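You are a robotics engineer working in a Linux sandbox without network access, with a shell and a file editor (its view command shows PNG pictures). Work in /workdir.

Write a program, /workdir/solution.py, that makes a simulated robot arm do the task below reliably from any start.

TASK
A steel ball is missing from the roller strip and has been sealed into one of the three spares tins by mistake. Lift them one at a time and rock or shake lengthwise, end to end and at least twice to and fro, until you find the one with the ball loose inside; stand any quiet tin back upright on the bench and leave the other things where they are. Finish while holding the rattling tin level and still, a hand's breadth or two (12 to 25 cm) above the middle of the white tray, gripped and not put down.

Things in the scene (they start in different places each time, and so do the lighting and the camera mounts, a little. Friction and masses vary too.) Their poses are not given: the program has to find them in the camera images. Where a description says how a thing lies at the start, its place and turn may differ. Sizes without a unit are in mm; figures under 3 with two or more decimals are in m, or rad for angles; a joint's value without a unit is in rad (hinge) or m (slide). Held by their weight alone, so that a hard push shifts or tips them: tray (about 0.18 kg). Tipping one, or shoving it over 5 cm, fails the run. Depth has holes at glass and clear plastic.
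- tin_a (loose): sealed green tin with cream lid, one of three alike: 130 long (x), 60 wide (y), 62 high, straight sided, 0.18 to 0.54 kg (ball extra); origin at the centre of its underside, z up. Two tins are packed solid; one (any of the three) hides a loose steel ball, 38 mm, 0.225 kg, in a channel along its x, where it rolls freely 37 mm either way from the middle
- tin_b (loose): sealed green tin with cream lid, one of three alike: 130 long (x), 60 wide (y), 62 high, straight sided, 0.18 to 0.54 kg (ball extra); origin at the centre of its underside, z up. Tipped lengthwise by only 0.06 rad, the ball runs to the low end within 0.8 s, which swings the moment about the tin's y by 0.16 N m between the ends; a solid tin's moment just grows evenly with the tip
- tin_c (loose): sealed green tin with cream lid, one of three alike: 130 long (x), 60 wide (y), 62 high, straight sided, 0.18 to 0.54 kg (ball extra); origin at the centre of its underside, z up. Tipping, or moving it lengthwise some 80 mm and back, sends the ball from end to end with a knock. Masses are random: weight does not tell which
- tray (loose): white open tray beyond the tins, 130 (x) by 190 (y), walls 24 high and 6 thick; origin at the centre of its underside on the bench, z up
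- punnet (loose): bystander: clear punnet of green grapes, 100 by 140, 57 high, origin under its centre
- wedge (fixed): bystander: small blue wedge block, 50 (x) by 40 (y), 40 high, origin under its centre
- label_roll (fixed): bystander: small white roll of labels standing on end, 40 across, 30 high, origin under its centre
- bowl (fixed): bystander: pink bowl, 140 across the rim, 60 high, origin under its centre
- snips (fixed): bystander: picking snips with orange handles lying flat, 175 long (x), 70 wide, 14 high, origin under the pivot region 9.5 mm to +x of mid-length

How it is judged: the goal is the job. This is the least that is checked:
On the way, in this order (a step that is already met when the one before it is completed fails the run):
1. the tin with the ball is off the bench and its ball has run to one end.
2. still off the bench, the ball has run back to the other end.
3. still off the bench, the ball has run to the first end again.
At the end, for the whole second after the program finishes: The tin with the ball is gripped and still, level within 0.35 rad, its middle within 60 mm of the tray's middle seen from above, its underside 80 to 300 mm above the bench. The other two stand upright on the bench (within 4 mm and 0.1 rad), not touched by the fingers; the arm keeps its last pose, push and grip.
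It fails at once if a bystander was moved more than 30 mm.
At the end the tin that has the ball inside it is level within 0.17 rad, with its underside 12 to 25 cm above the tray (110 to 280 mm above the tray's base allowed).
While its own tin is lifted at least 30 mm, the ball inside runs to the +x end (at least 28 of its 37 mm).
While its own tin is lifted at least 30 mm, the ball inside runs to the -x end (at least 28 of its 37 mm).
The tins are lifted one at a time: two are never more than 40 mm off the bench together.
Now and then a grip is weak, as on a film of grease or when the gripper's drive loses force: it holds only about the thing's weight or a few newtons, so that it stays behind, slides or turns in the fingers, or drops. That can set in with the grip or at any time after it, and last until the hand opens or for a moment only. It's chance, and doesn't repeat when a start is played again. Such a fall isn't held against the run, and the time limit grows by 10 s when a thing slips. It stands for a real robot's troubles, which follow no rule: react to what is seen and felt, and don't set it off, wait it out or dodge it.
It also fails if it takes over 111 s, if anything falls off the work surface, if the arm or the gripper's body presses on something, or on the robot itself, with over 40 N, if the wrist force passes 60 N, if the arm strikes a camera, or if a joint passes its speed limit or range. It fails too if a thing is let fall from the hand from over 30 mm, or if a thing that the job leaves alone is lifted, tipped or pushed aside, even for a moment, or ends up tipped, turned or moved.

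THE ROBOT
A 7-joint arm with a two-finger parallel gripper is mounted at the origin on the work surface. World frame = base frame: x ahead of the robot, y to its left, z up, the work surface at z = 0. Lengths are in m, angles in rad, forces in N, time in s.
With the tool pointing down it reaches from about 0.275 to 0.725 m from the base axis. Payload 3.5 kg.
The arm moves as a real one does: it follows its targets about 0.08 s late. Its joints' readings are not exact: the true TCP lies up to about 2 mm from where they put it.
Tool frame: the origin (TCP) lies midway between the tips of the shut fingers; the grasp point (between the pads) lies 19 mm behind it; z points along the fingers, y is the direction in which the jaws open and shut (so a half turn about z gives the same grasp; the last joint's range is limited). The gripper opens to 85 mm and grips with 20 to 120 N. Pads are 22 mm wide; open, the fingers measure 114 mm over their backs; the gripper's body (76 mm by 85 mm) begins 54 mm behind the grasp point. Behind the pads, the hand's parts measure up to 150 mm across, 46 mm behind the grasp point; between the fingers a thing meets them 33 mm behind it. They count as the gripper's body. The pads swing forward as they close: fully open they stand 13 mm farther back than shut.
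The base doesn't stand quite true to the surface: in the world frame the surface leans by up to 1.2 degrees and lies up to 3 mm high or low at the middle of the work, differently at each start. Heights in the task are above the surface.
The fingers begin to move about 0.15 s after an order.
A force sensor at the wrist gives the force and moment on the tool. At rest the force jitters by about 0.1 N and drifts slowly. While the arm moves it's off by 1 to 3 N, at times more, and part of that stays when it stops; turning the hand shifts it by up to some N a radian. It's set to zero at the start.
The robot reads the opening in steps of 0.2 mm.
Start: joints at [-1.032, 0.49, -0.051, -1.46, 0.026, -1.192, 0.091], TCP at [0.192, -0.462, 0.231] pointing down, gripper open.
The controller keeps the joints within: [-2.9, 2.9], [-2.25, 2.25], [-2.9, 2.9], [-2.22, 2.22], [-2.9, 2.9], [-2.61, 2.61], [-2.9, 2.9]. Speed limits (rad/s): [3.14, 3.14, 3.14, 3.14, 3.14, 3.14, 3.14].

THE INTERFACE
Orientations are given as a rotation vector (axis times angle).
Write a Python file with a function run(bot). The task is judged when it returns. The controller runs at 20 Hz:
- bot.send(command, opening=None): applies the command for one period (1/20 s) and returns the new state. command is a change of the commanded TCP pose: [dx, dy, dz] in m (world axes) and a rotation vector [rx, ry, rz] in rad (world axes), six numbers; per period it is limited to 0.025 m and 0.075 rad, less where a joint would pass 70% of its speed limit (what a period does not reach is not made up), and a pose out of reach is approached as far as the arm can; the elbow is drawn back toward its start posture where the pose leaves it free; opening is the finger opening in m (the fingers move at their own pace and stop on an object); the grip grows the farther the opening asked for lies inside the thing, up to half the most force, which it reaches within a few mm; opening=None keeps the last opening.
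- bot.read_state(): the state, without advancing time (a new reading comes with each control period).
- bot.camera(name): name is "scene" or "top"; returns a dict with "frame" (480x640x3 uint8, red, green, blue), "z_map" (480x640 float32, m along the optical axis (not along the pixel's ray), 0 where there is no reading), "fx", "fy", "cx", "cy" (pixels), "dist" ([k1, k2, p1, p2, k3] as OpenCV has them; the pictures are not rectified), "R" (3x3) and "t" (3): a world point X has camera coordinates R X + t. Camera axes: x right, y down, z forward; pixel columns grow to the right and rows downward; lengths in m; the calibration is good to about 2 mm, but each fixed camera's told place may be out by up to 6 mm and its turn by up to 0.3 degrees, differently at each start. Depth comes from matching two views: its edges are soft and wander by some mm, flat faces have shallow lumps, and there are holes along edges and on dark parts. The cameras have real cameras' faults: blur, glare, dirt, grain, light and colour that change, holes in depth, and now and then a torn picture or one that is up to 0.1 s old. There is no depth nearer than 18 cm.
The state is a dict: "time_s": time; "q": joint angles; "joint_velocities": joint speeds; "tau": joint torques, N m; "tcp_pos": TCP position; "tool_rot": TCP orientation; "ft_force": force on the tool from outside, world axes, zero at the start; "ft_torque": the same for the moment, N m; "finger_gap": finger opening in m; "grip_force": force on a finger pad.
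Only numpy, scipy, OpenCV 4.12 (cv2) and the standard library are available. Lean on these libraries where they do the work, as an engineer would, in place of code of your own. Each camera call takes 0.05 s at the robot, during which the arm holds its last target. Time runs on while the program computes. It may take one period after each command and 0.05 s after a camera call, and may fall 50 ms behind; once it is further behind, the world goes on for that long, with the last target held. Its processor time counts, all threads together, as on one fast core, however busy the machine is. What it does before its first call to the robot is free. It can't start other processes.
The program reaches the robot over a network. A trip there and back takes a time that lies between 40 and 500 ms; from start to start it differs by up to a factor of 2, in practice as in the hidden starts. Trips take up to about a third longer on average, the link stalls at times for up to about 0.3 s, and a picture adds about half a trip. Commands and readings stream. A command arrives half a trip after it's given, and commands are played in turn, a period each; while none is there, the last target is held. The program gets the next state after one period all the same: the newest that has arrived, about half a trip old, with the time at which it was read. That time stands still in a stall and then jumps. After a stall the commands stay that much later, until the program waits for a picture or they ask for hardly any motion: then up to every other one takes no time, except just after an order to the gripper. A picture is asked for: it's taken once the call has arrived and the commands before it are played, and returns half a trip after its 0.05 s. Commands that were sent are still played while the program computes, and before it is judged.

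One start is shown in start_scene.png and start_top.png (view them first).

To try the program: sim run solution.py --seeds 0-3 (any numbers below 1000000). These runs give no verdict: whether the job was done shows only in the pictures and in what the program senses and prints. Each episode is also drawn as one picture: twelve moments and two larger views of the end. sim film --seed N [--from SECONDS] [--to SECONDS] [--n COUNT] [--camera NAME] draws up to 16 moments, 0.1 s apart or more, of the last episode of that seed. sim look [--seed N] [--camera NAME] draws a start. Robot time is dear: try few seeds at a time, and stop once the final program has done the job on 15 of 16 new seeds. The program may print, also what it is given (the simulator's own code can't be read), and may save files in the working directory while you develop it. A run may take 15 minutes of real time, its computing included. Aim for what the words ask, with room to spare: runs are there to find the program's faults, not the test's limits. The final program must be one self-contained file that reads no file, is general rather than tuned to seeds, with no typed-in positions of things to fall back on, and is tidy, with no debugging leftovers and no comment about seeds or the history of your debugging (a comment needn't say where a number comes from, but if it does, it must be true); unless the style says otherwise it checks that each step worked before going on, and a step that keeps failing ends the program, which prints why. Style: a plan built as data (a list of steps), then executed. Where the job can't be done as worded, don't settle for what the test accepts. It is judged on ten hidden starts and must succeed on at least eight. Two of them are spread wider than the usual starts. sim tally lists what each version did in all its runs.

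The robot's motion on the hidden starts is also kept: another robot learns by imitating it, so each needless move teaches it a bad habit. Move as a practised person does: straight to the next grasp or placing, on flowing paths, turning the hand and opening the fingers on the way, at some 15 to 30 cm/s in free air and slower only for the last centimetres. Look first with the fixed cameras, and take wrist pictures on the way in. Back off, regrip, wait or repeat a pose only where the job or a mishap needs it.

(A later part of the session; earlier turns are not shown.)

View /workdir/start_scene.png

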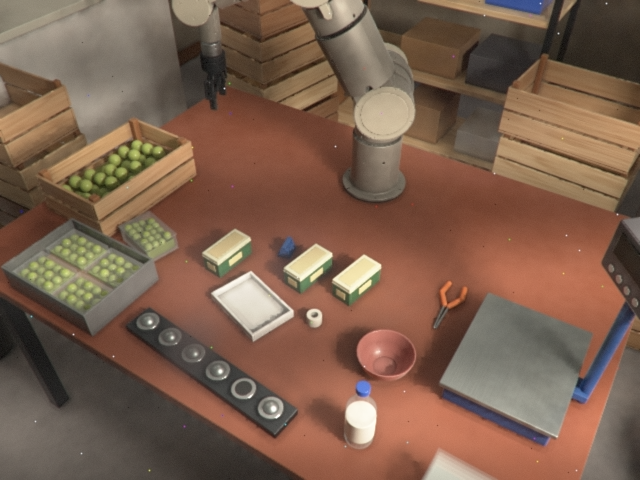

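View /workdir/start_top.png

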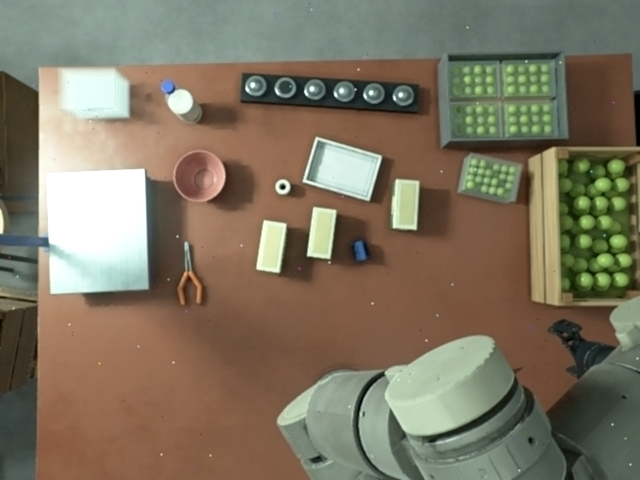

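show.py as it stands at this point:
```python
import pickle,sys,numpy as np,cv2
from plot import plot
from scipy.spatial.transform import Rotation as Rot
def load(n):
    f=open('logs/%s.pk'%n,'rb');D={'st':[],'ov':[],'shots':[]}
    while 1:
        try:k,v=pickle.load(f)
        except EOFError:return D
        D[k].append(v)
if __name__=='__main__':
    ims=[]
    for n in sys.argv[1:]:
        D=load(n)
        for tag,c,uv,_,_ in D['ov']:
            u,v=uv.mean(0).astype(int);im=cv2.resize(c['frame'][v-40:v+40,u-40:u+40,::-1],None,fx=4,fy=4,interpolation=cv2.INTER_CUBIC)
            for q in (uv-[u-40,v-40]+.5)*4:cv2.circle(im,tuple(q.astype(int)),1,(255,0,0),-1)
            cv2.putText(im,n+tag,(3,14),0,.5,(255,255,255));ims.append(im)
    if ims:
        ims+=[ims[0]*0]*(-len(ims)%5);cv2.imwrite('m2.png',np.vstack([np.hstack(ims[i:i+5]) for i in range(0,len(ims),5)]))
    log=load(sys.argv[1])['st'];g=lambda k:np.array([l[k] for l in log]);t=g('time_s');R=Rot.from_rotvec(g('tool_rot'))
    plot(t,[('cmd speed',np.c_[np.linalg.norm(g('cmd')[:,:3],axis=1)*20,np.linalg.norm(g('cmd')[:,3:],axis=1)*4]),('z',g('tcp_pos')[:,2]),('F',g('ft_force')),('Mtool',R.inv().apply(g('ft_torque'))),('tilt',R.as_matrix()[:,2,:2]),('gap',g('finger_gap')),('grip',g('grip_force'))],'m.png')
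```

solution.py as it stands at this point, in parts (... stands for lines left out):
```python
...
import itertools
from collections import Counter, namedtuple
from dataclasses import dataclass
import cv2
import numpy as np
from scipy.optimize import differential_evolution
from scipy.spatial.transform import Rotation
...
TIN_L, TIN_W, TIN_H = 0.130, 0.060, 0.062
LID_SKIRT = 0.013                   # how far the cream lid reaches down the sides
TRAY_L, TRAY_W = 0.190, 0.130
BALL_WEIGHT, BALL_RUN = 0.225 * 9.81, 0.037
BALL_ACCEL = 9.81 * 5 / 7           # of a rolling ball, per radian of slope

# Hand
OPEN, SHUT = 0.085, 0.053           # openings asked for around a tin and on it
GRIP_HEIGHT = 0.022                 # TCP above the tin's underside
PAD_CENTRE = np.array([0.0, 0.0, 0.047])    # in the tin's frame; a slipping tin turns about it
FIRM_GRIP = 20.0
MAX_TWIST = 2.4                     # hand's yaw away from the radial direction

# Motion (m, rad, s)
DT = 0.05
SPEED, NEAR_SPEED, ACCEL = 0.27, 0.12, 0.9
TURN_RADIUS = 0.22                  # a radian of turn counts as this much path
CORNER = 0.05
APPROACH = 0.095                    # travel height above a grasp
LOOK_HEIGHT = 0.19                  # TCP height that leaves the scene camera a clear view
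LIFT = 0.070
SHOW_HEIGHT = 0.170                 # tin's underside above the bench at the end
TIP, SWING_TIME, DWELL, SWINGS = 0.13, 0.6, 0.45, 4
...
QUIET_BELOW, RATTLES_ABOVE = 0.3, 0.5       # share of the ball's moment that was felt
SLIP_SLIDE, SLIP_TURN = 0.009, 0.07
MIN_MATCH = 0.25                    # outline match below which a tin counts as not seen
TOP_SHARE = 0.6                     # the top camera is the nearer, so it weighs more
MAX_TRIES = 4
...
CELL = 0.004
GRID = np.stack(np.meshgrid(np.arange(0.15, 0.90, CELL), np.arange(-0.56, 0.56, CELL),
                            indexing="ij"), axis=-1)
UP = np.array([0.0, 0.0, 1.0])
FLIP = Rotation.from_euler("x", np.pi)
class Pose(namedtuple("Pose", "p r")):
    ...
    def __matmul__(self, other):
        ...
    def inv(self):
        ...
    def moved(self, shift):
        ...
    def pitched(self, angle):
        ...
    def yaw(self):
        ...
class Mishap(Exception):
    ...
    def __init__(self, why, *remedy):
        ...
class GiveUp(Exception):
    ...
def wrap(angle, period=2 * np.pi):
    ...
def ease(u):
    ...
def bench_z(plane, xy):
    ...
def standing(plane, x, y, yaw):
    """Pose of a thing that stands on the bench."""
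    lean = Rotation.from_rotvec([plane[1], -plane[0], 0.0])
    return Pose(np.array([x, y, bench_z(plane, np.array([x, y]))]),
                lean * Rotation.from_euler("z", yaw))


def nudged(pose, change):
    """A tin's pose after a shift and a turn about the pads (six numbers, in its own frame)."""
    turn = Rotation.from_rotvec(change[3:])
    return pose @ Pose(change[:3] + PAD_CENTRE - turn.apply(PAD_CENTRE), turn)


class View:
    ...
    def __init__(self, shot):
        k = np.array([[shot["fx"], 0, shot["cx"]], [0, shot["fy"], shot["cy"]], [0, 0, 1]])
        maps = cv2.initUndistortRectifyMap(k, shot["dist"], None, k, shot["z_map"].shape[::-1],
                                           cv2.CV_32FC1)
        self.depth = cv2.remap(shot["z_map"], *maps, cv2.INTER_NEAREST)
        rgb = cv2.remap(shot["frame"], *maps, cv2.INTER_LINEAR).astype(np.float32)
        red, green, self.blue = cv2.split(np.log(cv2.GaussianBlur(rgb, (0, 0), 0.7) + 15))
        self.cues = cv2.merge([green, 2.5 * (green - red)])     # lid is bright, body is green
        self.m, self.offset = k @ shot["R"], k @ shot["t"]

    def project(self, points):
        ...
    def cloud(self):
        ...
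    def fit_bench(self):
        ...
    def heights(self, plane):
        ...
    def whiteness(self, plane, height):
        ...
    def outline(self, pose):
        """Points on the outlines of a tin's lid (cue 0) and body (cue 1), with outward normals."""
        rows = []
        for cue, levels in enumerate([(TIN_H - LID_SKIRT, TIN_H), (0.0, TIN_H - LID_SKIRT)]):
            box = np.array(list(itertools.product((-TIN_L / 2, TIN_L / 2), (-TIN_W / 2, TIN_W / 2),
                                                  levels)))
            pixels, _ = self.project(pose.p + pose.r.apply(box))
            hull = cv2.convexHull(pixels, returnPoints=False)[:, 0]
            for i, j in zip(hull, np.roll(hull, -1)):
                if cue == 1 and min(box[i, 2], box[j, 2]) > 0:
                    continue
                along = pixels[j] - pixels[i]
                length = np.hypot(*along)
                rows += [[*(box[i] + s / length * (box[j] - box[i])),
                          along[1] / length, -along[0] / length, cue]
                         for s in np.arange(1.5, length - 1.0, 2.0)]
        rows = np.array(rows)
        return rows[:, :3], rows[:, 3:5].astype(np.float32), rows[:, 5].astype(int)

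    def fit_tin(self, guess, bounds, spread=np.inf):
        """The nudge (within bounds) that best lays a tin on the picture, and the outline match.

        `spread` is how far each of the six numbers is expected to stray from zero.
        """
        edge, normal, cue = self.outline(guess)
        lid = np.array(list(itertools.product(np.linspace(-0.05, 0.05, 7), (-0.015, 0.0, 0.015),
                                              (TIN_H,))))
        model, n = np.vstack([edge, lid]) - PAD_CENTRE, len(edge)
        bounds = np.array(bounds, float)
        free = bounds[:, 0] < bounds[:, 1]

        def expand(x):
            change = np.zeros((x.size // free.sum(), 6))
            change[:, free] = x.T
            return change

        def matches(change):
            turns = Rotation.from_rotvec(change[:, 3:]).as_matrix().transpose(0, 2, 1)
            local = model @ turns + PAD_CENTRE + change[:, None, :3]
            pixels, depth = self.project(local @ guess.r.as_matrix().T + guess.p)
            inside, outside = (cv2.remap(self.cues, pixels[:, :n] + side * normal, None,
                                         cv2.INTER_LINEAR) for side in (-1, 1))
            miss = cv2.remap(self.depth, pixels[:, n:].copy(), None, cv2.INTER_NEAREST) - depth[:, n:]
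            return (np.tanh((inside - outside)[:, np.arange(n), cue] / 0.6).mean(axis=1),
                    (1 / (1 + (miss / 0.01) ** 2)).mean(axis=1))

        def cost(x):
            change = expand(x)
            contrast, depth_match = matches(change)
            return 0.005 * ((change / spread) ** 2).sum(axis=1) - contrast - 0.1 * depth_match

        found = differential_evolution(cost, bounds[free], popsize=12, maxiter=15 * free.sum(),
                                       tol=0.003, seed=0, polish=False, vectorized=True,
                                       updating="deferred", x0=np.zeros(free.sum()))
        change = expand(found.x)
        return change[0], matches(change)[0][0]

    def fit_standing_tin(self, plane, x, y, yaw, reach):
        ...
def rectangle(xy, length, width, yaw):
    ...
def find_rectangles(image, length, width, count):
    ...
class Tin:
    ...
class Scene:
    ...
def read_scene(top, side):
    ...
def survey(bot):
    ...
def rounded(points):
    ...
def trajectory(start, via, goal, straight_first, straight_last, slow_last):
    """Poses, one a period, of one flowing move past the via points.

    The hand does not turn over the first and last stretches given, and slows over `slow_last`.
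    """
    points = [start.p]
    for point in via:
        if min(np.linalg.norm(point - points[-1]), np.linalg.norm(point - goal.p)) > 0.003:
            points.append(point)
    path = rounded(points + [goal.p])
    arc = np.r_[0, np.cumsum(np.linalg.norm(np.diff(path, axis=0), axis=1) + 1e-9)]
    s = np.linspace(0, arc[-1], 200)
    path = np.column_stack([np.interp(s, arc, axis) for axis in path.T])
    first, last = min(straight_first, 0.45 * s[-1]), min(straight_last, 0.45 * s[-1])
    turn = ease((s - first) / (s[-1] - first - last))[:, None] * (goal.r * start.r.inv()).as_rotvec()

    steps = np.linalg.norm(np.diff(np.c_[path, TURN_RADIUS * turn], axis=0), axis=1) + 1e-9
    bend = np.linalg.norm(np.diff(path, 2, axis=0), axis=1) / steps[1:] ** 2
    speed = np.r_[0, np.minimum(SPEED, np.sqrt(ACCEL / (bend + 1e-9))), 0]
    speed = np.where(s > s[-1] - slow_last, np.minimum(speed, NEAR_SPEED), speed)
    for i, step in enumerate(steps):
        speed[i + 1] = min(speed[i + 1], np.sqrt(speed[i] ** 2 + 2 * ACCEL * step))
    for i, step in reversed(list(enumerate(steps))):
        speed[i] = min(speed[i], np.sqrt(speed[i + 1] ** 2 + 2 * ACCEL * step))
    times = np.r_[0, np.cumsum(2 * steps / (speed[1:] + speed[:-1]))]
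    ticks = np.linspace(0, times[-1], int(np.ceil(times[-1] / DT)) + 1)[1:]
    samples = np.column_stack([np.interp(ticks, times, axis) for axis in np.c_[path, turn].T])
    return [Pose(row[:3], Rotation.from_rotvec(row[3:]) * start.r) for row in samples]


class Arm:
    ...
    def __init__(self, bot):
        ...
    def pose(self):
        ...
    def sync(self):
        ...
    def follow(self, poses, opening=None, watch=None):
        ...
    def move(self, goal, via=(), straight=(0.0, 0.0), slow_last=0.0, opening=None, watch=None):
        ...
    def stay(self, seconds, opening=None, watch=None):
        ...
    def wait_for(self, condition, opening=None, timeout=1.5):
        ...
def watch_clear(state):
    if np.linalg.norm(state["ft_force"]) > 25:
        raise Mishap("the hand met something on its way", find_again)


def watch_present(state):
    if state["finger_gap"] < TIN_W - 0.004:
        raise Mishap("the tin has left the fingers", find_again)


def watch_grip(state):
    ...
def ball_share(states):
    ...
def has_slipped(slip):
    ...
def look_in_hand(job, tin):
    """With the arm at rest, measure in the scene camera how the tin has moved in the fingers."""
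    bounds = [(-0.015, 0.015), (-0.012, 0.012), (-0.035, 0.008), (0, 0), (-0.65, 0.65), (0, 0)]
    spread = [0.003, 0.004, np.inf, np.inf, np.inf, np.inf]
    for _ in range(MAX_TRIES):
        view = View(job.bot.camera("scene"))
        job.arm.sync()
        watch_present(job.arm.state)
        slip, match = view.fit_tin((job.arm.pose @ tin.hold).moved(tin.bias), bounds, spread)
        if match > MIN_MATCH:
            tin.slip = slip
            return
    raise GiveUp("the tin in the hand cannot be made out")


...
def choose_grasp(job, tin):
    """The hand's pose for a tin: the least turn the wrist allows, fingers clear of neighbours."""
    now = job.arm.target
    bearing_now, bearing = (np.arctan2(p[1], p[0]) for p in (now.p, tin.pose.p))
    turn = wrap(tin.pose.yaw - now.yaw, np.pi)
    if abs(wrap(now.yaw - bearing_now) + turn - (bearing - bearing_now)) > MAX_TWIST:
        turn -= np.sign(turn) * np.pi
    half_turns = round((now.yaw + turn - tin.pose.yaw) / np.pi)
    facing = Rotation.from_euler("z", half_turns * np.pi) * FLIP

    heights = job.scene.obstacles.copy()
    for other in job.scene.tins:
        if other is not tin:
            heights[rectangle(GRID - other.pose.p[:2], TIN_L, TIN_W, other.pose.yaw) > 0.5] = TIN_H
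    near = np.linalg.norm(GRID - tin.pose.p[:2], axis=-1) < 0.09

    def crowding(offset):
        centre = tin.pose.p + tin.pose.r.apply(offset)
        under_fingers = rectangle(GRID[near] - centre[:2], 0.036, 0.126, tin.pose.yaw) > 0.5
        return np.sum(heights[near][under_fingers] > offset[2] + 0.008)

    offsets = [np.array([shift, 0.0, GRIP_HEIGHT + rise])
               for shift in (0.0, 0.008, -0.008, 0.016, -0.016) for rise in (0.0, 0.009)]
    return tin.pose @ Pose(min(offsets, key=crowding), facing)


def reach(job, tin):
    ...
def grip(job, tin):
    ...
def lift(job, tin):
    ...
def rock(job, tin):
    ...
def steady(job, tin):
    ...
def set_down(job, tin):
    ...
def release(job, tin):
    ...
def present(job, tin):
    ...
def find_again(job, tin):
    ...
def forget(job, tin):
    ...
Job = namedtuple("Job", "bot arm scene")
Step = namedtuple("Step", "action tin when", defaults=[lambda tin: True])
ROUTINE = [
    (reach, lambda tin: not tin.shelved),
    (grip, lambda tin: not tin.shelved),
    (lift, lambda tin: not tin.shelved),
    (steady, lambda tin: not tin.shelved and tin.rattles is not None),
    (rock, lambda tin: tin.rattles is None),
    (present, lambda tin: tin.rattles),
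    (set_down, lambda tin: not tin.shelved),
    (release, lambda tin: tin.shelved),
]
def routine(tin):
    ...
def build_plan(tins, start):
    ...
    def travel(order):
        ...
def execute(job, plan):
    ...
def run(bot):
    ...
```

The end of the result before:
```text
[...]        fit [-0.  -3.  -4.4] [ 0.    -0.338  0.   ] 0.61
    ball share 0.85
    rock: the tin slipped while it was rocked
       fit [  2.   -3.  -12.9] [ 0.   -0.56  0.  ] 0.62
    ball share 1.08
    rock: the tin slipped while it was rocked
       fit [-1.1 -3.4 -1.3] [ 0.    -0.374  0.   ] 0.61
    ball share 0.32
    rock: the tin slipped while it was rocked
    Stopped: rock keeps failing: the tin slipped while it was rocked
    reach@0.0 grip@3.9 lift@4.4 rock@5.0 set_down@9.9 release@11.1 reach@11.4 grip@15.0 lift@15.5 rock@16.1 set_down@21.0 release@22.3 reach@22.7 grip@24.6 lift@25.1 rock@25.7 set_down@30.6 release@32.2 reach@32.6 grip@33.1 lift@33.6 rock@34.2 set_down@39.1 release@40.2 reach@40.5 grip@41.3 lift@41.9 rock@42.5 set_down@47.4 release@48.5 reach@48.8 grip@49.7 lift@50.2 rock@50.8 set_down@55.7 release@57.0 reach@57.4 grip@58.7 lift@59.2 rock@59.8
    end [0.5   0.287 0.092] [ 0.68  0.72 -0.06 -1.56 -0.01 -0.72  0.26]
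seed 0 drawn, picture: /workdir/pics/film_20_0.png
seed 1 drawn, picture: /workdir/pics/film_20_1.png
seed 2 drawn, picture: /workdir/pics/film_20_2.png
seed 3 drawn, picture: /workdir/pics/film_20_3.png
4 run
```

```bash
cd /workdir; python3 show.py 8969 8965
```

View /workdir/m.png

View /workdir/m2.png

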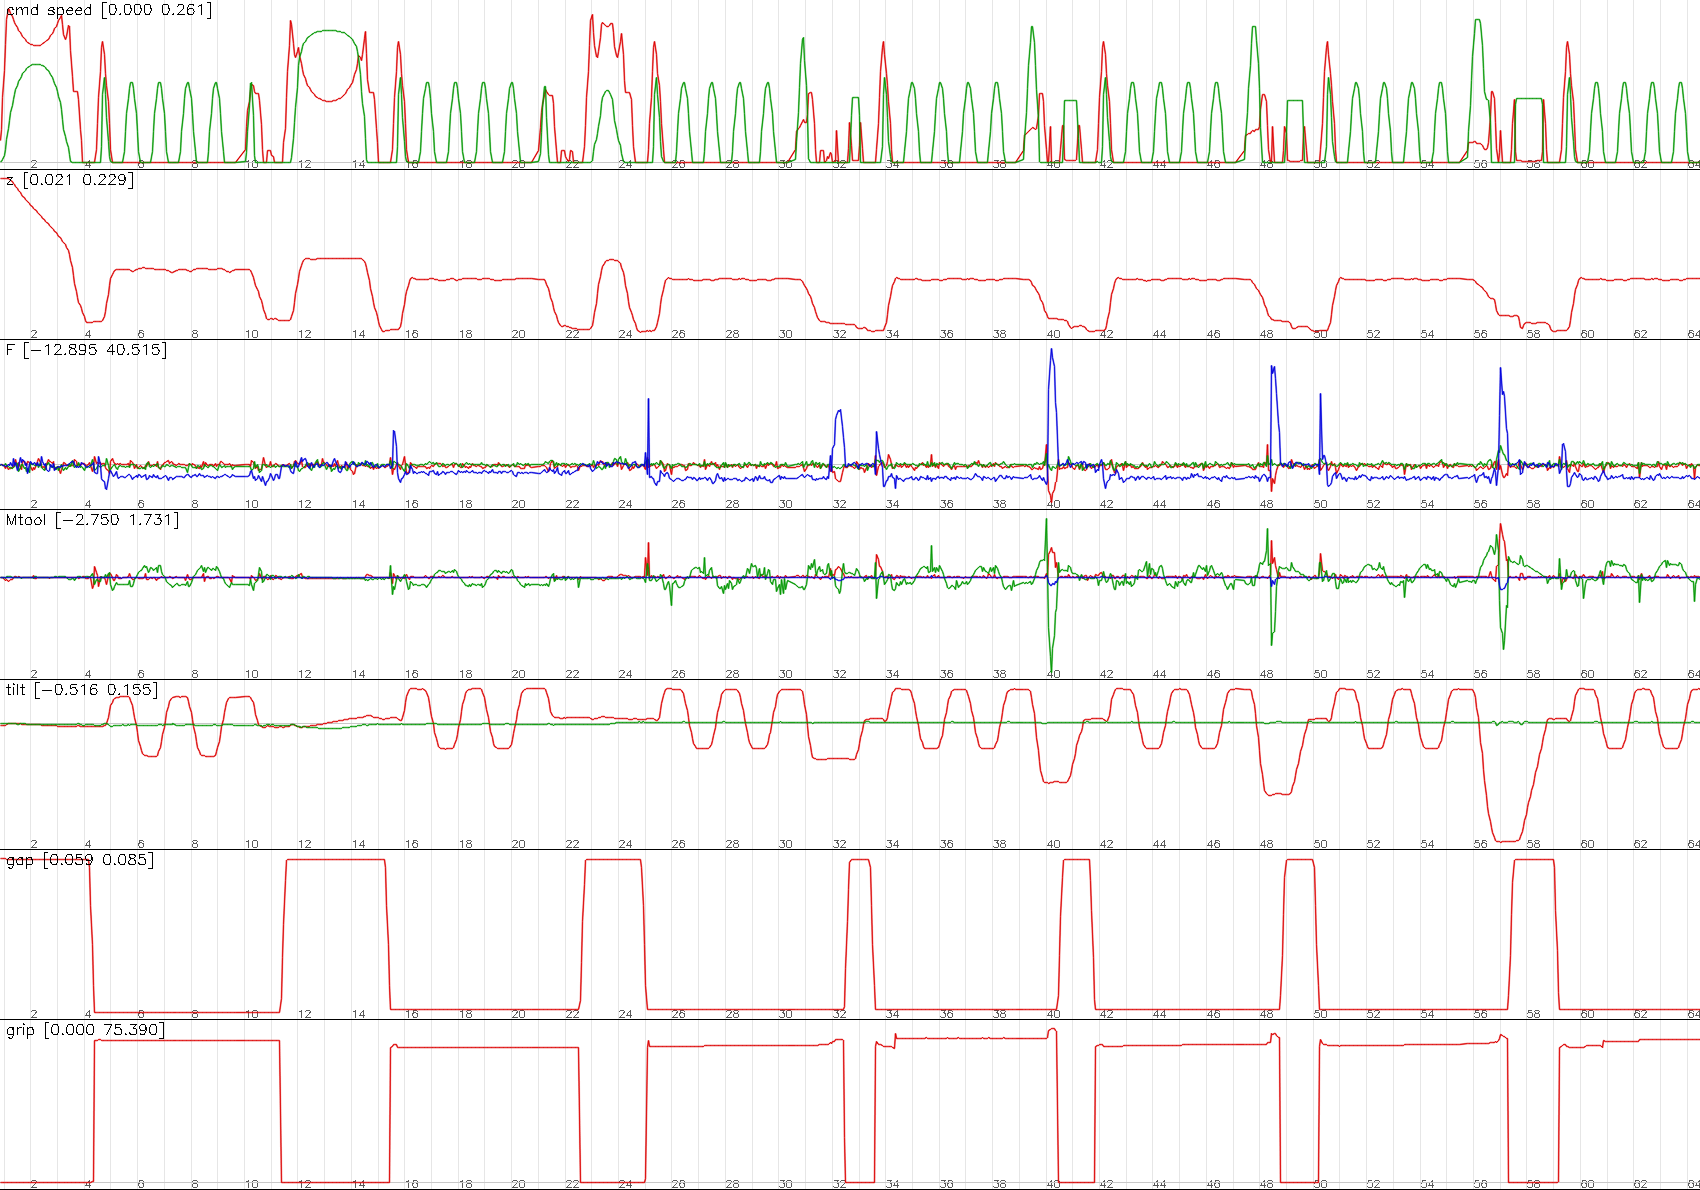

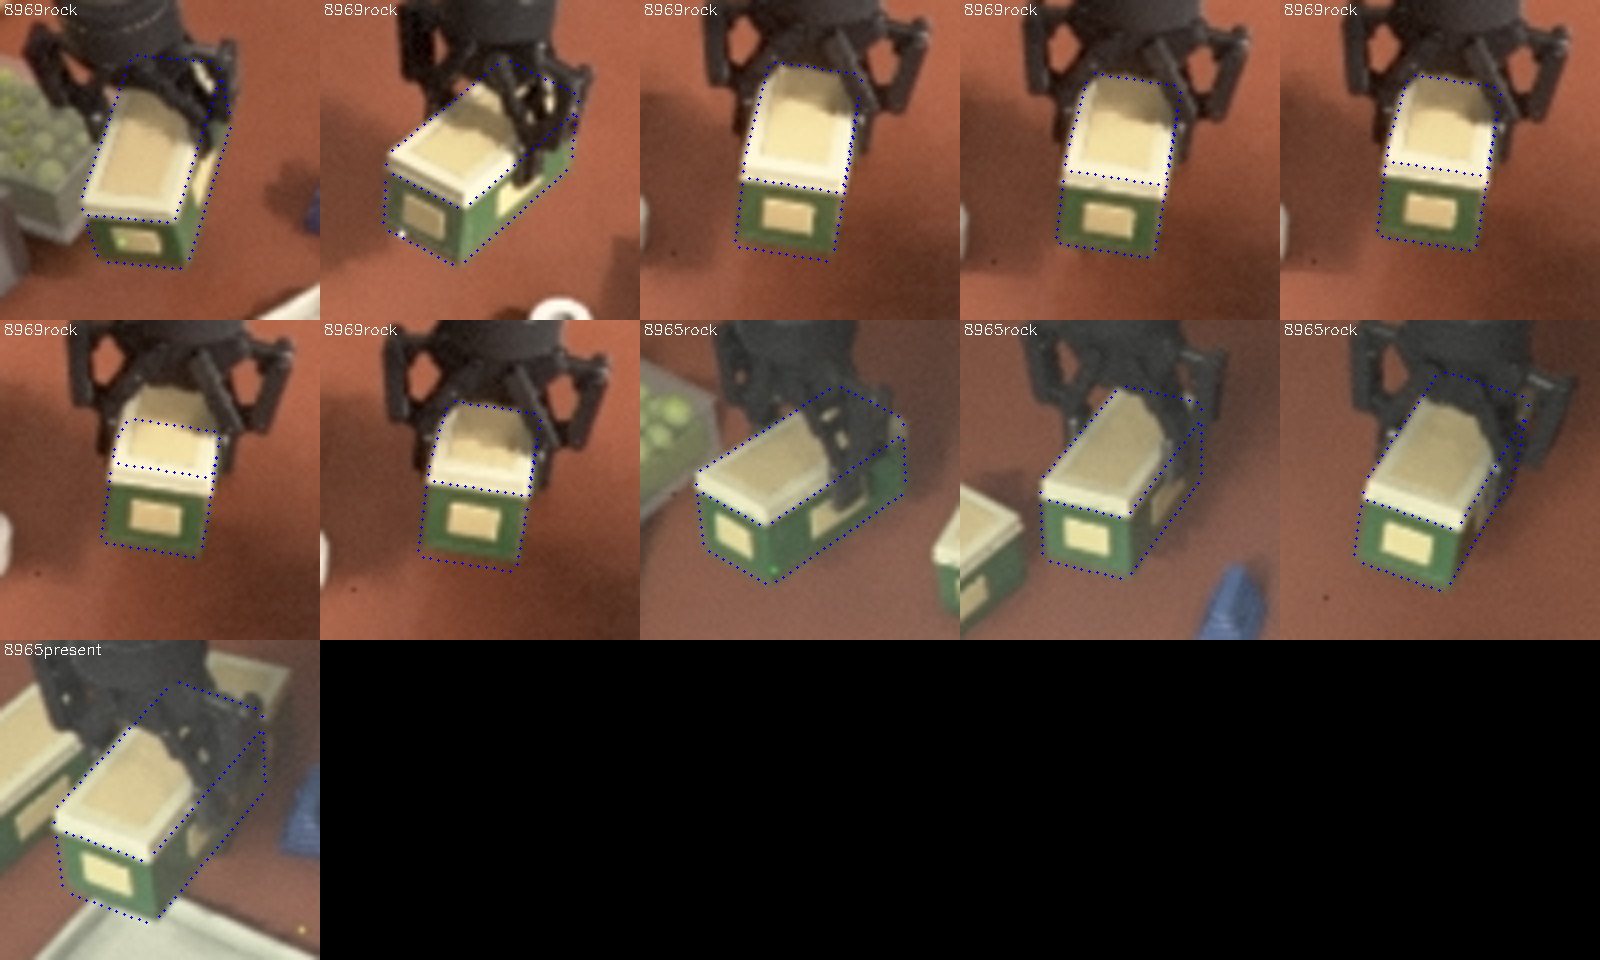

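```bash
cd /workdir; python3 - <<'E'
s=open('solution.py').read()
def rep(a,b):
    global s
    assert s.count(a)==1,a
    s=s.replace(a,b)
rep('''        red, green, self.blue = cv2.split(np.log(cv2.GaussianBlur(rgb, (0, 0), 0.7) + 15))
        self.cues = cv2.merge([green, 2.5 * (green - red)])     # lid is bright, body is green
''','''        red, green, blue = cv2.split(cv2.GaussianBlur(rgb, (0, 0), 0.6) + 15)
        self.cues = cv2.merge([green, green / (green + red)])   # lid is bright, body is green
        self.blue = np.log(blue)
''')
rep('''            box = np.array(list(itertools.product((-TIN_L / 2, TIN_L / 2), (-TIN_W / 2, TIN_W / 2),
                                                  levels)))
''','''            box = corners(TIN_L / 2, TIN_W / 2, *levels)
''')
rep('''def nudged(''','''def corners(half_x, half_y, z0, z1):
    return np.array(list(itertools.product((-half_x, half_x), (-half_y, half_y), (z0, z1))))


def nudged(''')
rep('''    def fit_tin(self, guess, bounds, spread=np.inf):''','''    def shows(self, points, hand):
        """Which of these points are not behind the hand (a pose, or None)."""
        hidden = np.zeros(self.depth.shape, np.uint8)
        for part in HAND_PARTS if hand else []:
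            pixels, _ = self.project(hand.p + hand.r.apply(corners(*part)))
            cv2.fillConvexPoly(hidden, cv2.convexHull(np.rint(pixels).astype(np.int32)), 1)
        return cv2.remap(hidden, self.project(points[None])[0], None, cv2.INTER_NEAREST)[0] == 0

    def fit_tin(self, guess, bounds, spread=np.inf, hand=None):''')
rep('''        edge, normal, cue = self.outline(guess)
        lid = np.array(list(itertools.product(np.linspace(-0.05, 0.05, 7), (-0.015, 0.0, 0.015),
                                              (TIN_H,))))
''','''        edge, normal, cue = self.outline(guess)
        shown = self.shows(guess.p + guess.r.apply(edge), hand)
        edge, normal, cue = edge[shown], normal[shown], cue[shown]
        lid = np.array(list(itertools.product(np.linspace(-0.055, 0.055, 9), (-0.015, 0.0, 0.015),
                                              (TIN_H,))))
        lid = lid[self.shows(guess.p + guess.r.apply(lid), hand)]
        # Contrast is measured against the range of each cue around the tin, whatever the light.
        u, v = self.project(guess.p)[0].astype(int)
        patch = self.cues[max(v - 40, 0):v + 30, max(u - 35, 0):u + 35].reshape(-1, 2)
        scale = 0.5 * np.ptp(np.percentile(patch, [5, 97], axis=0), axis=0)[cue] + 1e-6
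''')
rep("[:, np.arange(n), cue] / 0.6)","[:, np.arange(n), cue] / scale)")
rep("1.5, length - 1.0, 2.0)","1.5, length - 1.0, 1.5)")
rep('''FIRM_GRIP = 20.0
''','''HAND_PARTS = [(0.044, 0.048, -0.25, -0.066),    # half x, half y, z range in the tool frame
              (0.024, 0.075, -0.12, -0.045),
              (0.016, 0.048, -0.05, -0.005)]
FIRM_GRIP = 20.0
''')
rep("spread = [0.003, 0.004, np.inf, np.inf, np.inf, np.inf]","spread = [0.003, 0.004, 0.012, np.inf, 0.2, np.inf]")
rep('''        slip, match = view.fit_tin((job.arm.pose @ tin.hold).moved(tin.bias), bounds, spread)
''','''        hand = job.arm.pose.moved(tin.bias)
        slip, match = view.fit_tin(hand @ tin.hold, bounds, spread, hand)
''')
rep('''    turn = wrap(tin.pose.yaw - now.yaw, np.pi)
    if abs(wrap(now.yaw - bearing_now) + turn - (bearing - bearing_now)) > MAX_TWIST:
        turn -= np.sign(turn) * np.pi
''','''
    def effort(turn):
        twist = abs(wrap(now.yaw - bearing_now) + turn - (bearing - bearing_now))
        return twist > MAX_TWIST, abs(turn) + 0.5 * twist

    least = wrap(tin.pose.yaw - now.yaw, np.pi)
    turn = min(least, least - np.sign(least) * np.pi, key=effort)
''')
rep("the least turn the wrist allows, fingers","little turn of the wrist, fingers")
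open('solution.py','w').write(s)
E
cat > t2.py <<'E'
import sys,time,pickle,glob,numpy as np,cv2,solution as S
from show import load,Rot
bounds = [(-0.015, 0.015), (-0.012, 0.012), (-0.035, 0.008), (0, 0), (-0.65, 0.65), (0, 0)]
spread = [0.003, 0.004, 0.012, np.inf, 0.2, np.inf]
cases=[]
for n in sys.argv[1:]:
    for tag,c,uv,p,r in load(n)['ov']:
        if tag!='find_again':cases.append((n+tag,c,S.Pose(p,Rot.from_rotvec(r))))
for f in glob.glob('data/[pq]*.pkl'):
    log,pics,T,w,res,ws=pickle.load(open(f,'rb'));st=len(pics)//3
    for k in range(3):
        x,y,a=res['scene'][k];cases.append((f,pics[k*st+st-1][1],S.Pose(np.array([x,y,ws['scene']@[x,y,1]+.065]),Rot.from_euler('z',(T[k,2]+np.pi/2)%np.pi-np.pi/2))))
ims=[]
for n,c,g in cases:
    t=time.process_time();v=S.View(c);hand=g@S.Pose(np.array([0,0,.022]),S.FLIP);ch,m=v.fit_tin(g,bounds,spread,hand)
    print(n,(ch[:3]*1000).round(1),ch[4].round(3),round(float(m),2),round(time.process_time()-t,2))
    e=v.outline(g)[0];e=e[v.shows(g.p+g.r.apply(e),hand)];p=S.nudged(g,ch);uv=v.project(p.p+p.r.apply(e))[0]
    u,w=v.project(g.p+[0,0,.04])[0].astype(int);im=cv2.resize(c['frame'][w-35:w+35,u-35:u+35,::-1],None,fx=4,fy=4,interpolation=cv2.INTER_CUBIC)
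    for q in (uv-[u-35,w-35]+.5)*4:cv2.circle(im,tuple(q.astype(int)),1,(255,0,0),-1)
    ims.append(im)
ims+=[ims[0]*0]*(-len(ims)%6);cv2.imwrite('m2.png',np.vstack([np.hstack(ims[i:i+6]) for i in range(0,len(ims),6)]))
E
OMP_NUM_THREADS=1 python3 t2.py 8964 8965 8967 8969; python3 -c "
from show import *
L=load(8969)['st']
for l in L:
    if abs(l['joint_velocities']).max()>1.5:print(l['tag'],l['time_s'],l['q'].round(2),l['joint_velocities'].round(1))"
```

View /workdir/m2.png

```text
8964rock [-0.3  1.   0.6] 0.024 0.64 0.06
8964rock [-0.4 -0.7 -0.9] -0.006 0.53 0.05
8964present [-2.   0.5 -1.5] 0.021 0.51 0.06
8965rock [-1.1  0.2 -1.8] 0.009 0.75 0.05
set_down 31.0167 [ 0.64  0.78 -0.01 -1.45 -0.02 -0.88  0.26] [-0.4  0.5  0.5  1.1 -0.2 -1.5  0. ]
set_down 31.0667 [ 0.61  0.81  0.02 -1.39 -0.02 -0.96  0.26] [-0.5  0.6  0.6  1.3 -0.2 -1.6  0. ]
set_down 39.6083 [ 0.61  0.81  0.02 -1.38 -0.02 -0.96  0.25] [-0.5  0.6  0.6  1.4 -0.2 -1.8  0. ]
set_down 39.6583 [ 0.59  0.84  0.05 -1.31 -0.03 -1.06  0.26] [-0.5  0.7  0.7  1.5 -0.3 -1.9  0.1]
set_down 39.7083 [ 0.56  0.88  0.08 -1.23 -0.05 -1.15  0.26] [-0.5  0.8  0.7  1.5 -0.3 -1.8  0.1]
set_down 39.7583 [ 0.54  0.92  0.12 -1.16 -0.06 -1.23  0.26] [-0.4  0.8  0.6  1.3 -0.3 -1.5  0.1]
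set_down 47.8833 [ 0.61  0.81  0.02 -1.38 -0.02 -0.96  0.25] [-0.5  0.6  0.6  1.4 -0.2 -1.8  0. ]
set_down 47.9333 [ 0.59  0.84  0.05 -1.31 -0.03 -1.06  0.26] [-0.5  0.7  0.7  1.5 -0.3 -1.9  0.1]
set_down 47.9833 [ 0.56  0.88  0.08 -1.23 -0.05 -1.15  0.26] [-0.5  0.8  0.7  1.6 -0.3 -1.9  0.1]
set_down 48.0333 [ 0.54  0.92  0.12 -1.15 -0.06 -1.25  0.27] [-0.4  0.9  0.7  1.6 -0.3 -1.8  0.1]
set_down 48.0833 [ 0.52  0.96  0.15 -1.07 -0.08 -1.33  0.27] [-0.3  0.8  0.7  1.4 -0.3 -1.6  0.1]
set_down 56.175 [ 0.63  0.78 -0.   -1.42 -0.01 -0.91  0.26] [-0.5  0.5  0.6  1.2 -0.2 -1.7  0. ]
set_down 56.225 [ 0.61  0.81  0.03 -1.35 -0.02 -1.    0.26] [-0.5  0.7  0.7  1.5 -0.2 -1.9  0. ]
set_down 56.275 [ 0.58  0.85  0.06 -1.27 -0.04 -1.1   0.26] [-0.5  0.8  0.7  1.7 -0.3 -2.   0.1]
set_down 56.3167 [ 0.56  0.88  0.09 -1.2  -0.05 -1.19  0.26] [-0.5  0.9  0.8  1.7 -0.3 -2.1  0.1]
set_down 56.375 [ 0.53  0.93  0.14 -1.1  -0.07 -1.31  0.27] [-0.4  1.   0.8  1.8 -0.4 -2.1  0.1]
set_down 56.4167 [ 0.51  0.98  0.18 -1.02 -0.09 -1.4   0.27] [-0.4  1.   0.9  1.9 -0.5 -2.2  0.1]
set_down 56.475 [ 0.49  1.04  0.23 -0.91 -0.12 -1.53  0.28] [-0.3  1.1  0.9  1.9 -0.5 -2.   0.1]
set_down 56.525 [ 0.48  1.09  0.27 -0.81 -0.15 -1.62  0.29] [-0.2  1.   0.9  1.8 -0.6 -1.8  0.1]
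set_down 56.5667 [ 0.47  1.13  0.31 -0.74 -0.17 -1.69  0.29] [-0.2  0.9  0.8  1.6 -0.6 -1.5  0.1]
set_down 56.725 [ 0.46  1.24  0.44 -0.51 -0.28 -1.91  0.3 ] [-0.   0.8  1.1  1.7 -1.1 -1.5 -0. ]
set_down 56.775 [ 0.46  1.28  0.5  -0.42 -0.34 -1.99  0.3 ] [-0.   0.8  1.3  1.6 -1.3 -1.3 -0. ]
reach 57.775 [ 0.42  1.29  0.57 -0.53 -0.38 -1.89  0.33] [-0.  -0.5 -1.1 -1.5  1.1  1.5  0. ]
reach 57.825 [ 0.42  1.25  0.51 -0.61 -0.34 -1.81  0.33] [ 0.  -0.8 -1.1 -1.7  0.8  1.5  0. ]
Traceback (most recent call last):
  File "/workdir/t2.py", line 15, in <module>
    t=time.process_time();v=S.View(c);hand=g@S.Pose(np.array([0,0,.022]),S.FLIP);ch,m=v.fit_tin(g,bounds,spread,hand)
                                                                                      ~~~~~~~~~^^^^^^^^^^^^^^^^^^^^^^
  File "/workdir/solution.py", line 239, in fit_tin
    found = differential_evolution(cost, bounds[free], popsize=12, maxiter=15 * free.sum(),
  File "/workdir/solution.py", line 236, in cost
    contrast, depth_match = matches(change)
                            ~~~~~~~^^^^^^^^
  File "/workdir/solution.py", line 230, in matches
    miss = cv2.remap(self.depth, pixels[:, n:].copy(), None, cv2.INTER_NEAREST) - depth[:, n:]
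           ~~~~~~~~~^^^^^^^^^^^^^^^^^^^^^^^^^^^^^^^^^^^^^^^^^^^^^^^^^^^^^^^^^^^
cv2.error: OpenCV(4.12.0) /io/opencv/modules/imgproc/src/imgwarp.cpp:1703: error: (-215:Assertion failed) !_map1.empty() in function 'remap'
```

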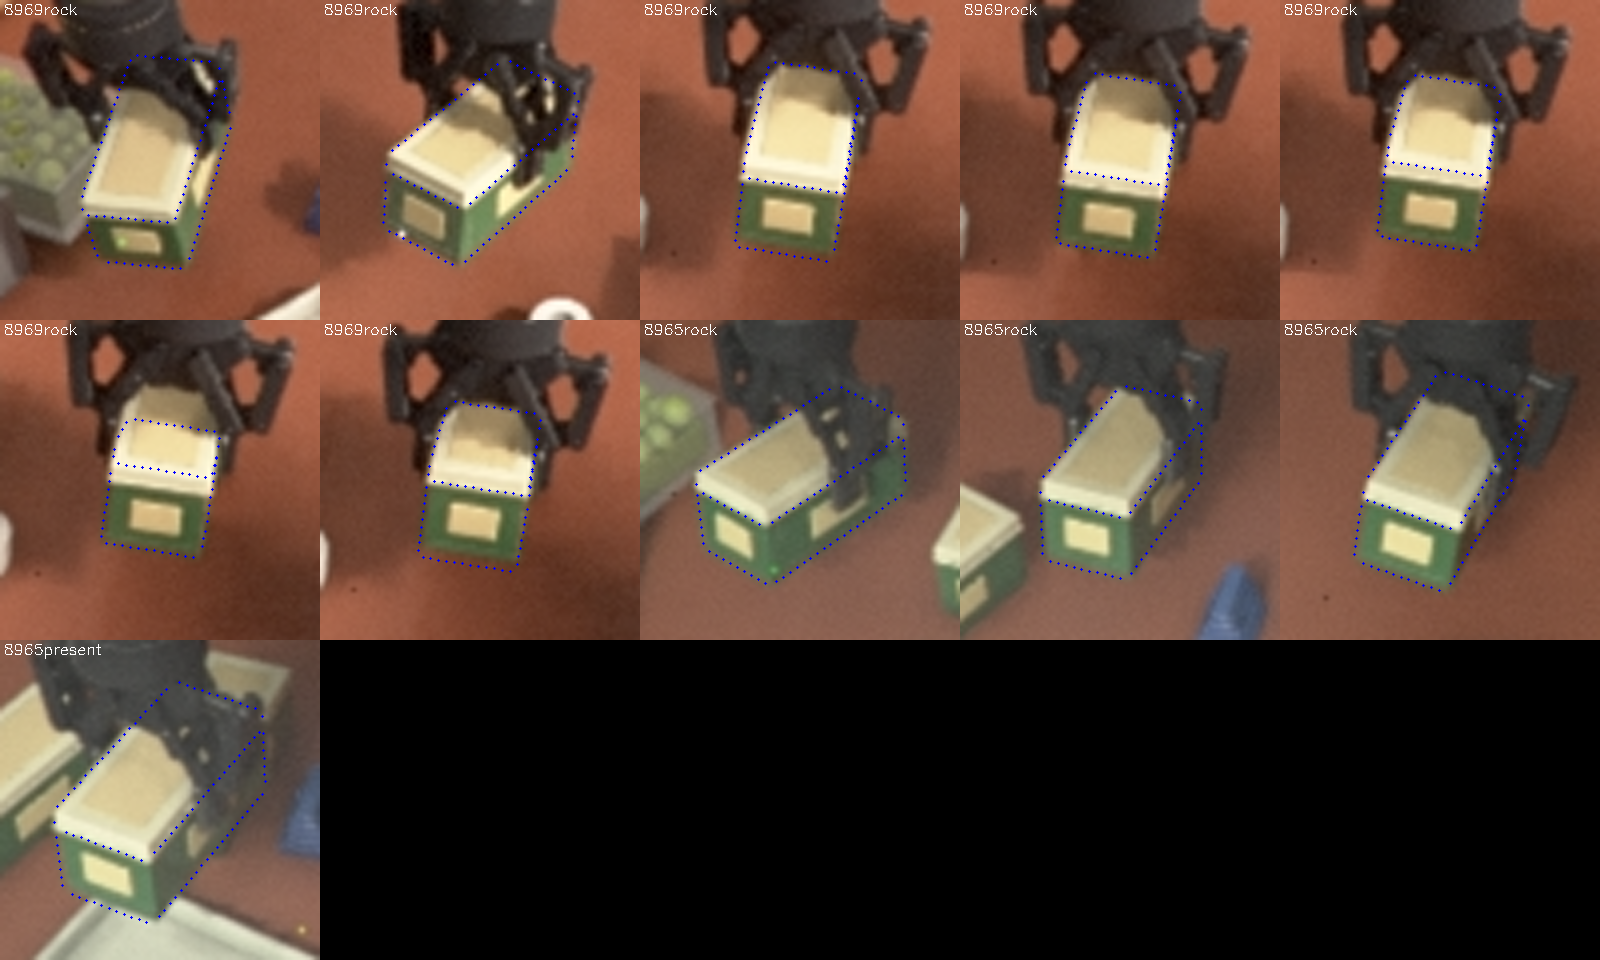

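```bash
cd /workdir; cat > ed.py <<'E'
s=open('solution.py').read()
def rep(a,b):
    global s
    assert s.count(a)==1,a
    s=s.replace(a,b)
def save():open('solution.py','w').write(s)
E
python3 - <<'E'
exec(open('ed.py').read())
rep('''        lid = lid[self.shows(guess.p + guess.r.apply(lid), hand)]
''','')
rep("(0.044, 0.048, -0.25, -0.066), ","(0.034, 0.036, -0.25, -0.073), ")
rep("(0.024, 0.075, -0.12, -0.045)","(0.020, 0.060, -0.12, -0.050)")
rep("(0.016, 0.048, -0.05, -0.005)","(0.013, 0.042, -0.05, -0.005)")
rep("TURN_RADIUS = 0.22                  # a radian of turn counts as this much path","TURN_COST = np.array([0.4, 0.4, 0.2])       # path that a radian about each axis counts as")
rep("TURN_RADIUS * turn","TURN_COST * turn")
save()
E
OMP_NUM_THREADS=1 python3 t2.py 8964 8965 8967 8969
```

View /workdir/m2.png

```text
8964rock [-0.1  0.9  0.2] 0.015 0.66 0.22
8964rock [-0.4 -0.8 -0.8] 0.003 0.55 0.12
8964present [-2.3  1.3 -2. ] 0.009 0.53 0.19
8965rock [-1.4  1.3 -1.1] 0.009 0.71 0.12
8965rock [ 0.1  2.7 -0.7] -0.01 0.63 0.11
8965rock [0.3 5.  0.2] 0.015 0.73 0.09
8965present [ 0.8  2.3 -2.2] -0.009 0.54 0.13
8967rock [ 0.7  1.5 -2.6] -0.017 0.66 0.09
8967rock [-0.  -3.8 -0.7] 0.02 0.65 0.1
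8967present [ 0.1 -1.  -2.5] 0.004 0.56 0.1
8969rock [ 1.  -5.5  1.6] 0.029 0.69 0.1
8969rock [ 1.4 -3.6 -1.5] 0.009 0.69 0.09
8969rock [ 0.8 -2.1  0.8] 0.013 0.79 0.09
8969rock [-2.  -2.4  1. ] 0.008 0.79 0.09
8969rock [-3.2 -2.5  5.2] -0.023 0.79 0.1
8969rock [-4.6 -2.1  7.7] -0.044 0.79 0.08
8969rock [-6.4 -2.7  7.9] -0.188 0.77 0.1
data/q7002.pkl [-0.9  2.5 -2.5] 0.005 0.69 0.1
data/q7002.pkl [-0.9  4.1 -2.2] 0.011 0.66 0.06
data/q7002.pkl [2.  4.8 0.6] 0.024 0.75 0.06
data/p4623.pkl [-1.3  2.4 -1.6] 0.012 0.7 0.1
data/p4623.pkl [-2.7  3.3 -2.7] 0.017 0.67 0.1
data/p4623.pkl [-0.3  4.6 -3.6] -0.261 0.71 0.09
data/q7001.pkl [-0.3 -0.1 -2.7] -0.022 0.62 0.12
data/q7001.pkl [1.7 0.6 0.5] 0.015 0.58 0.16
data/q7001.pkl [ 2.7  0.7 -1.8] 0.076 0.59 0.16
```

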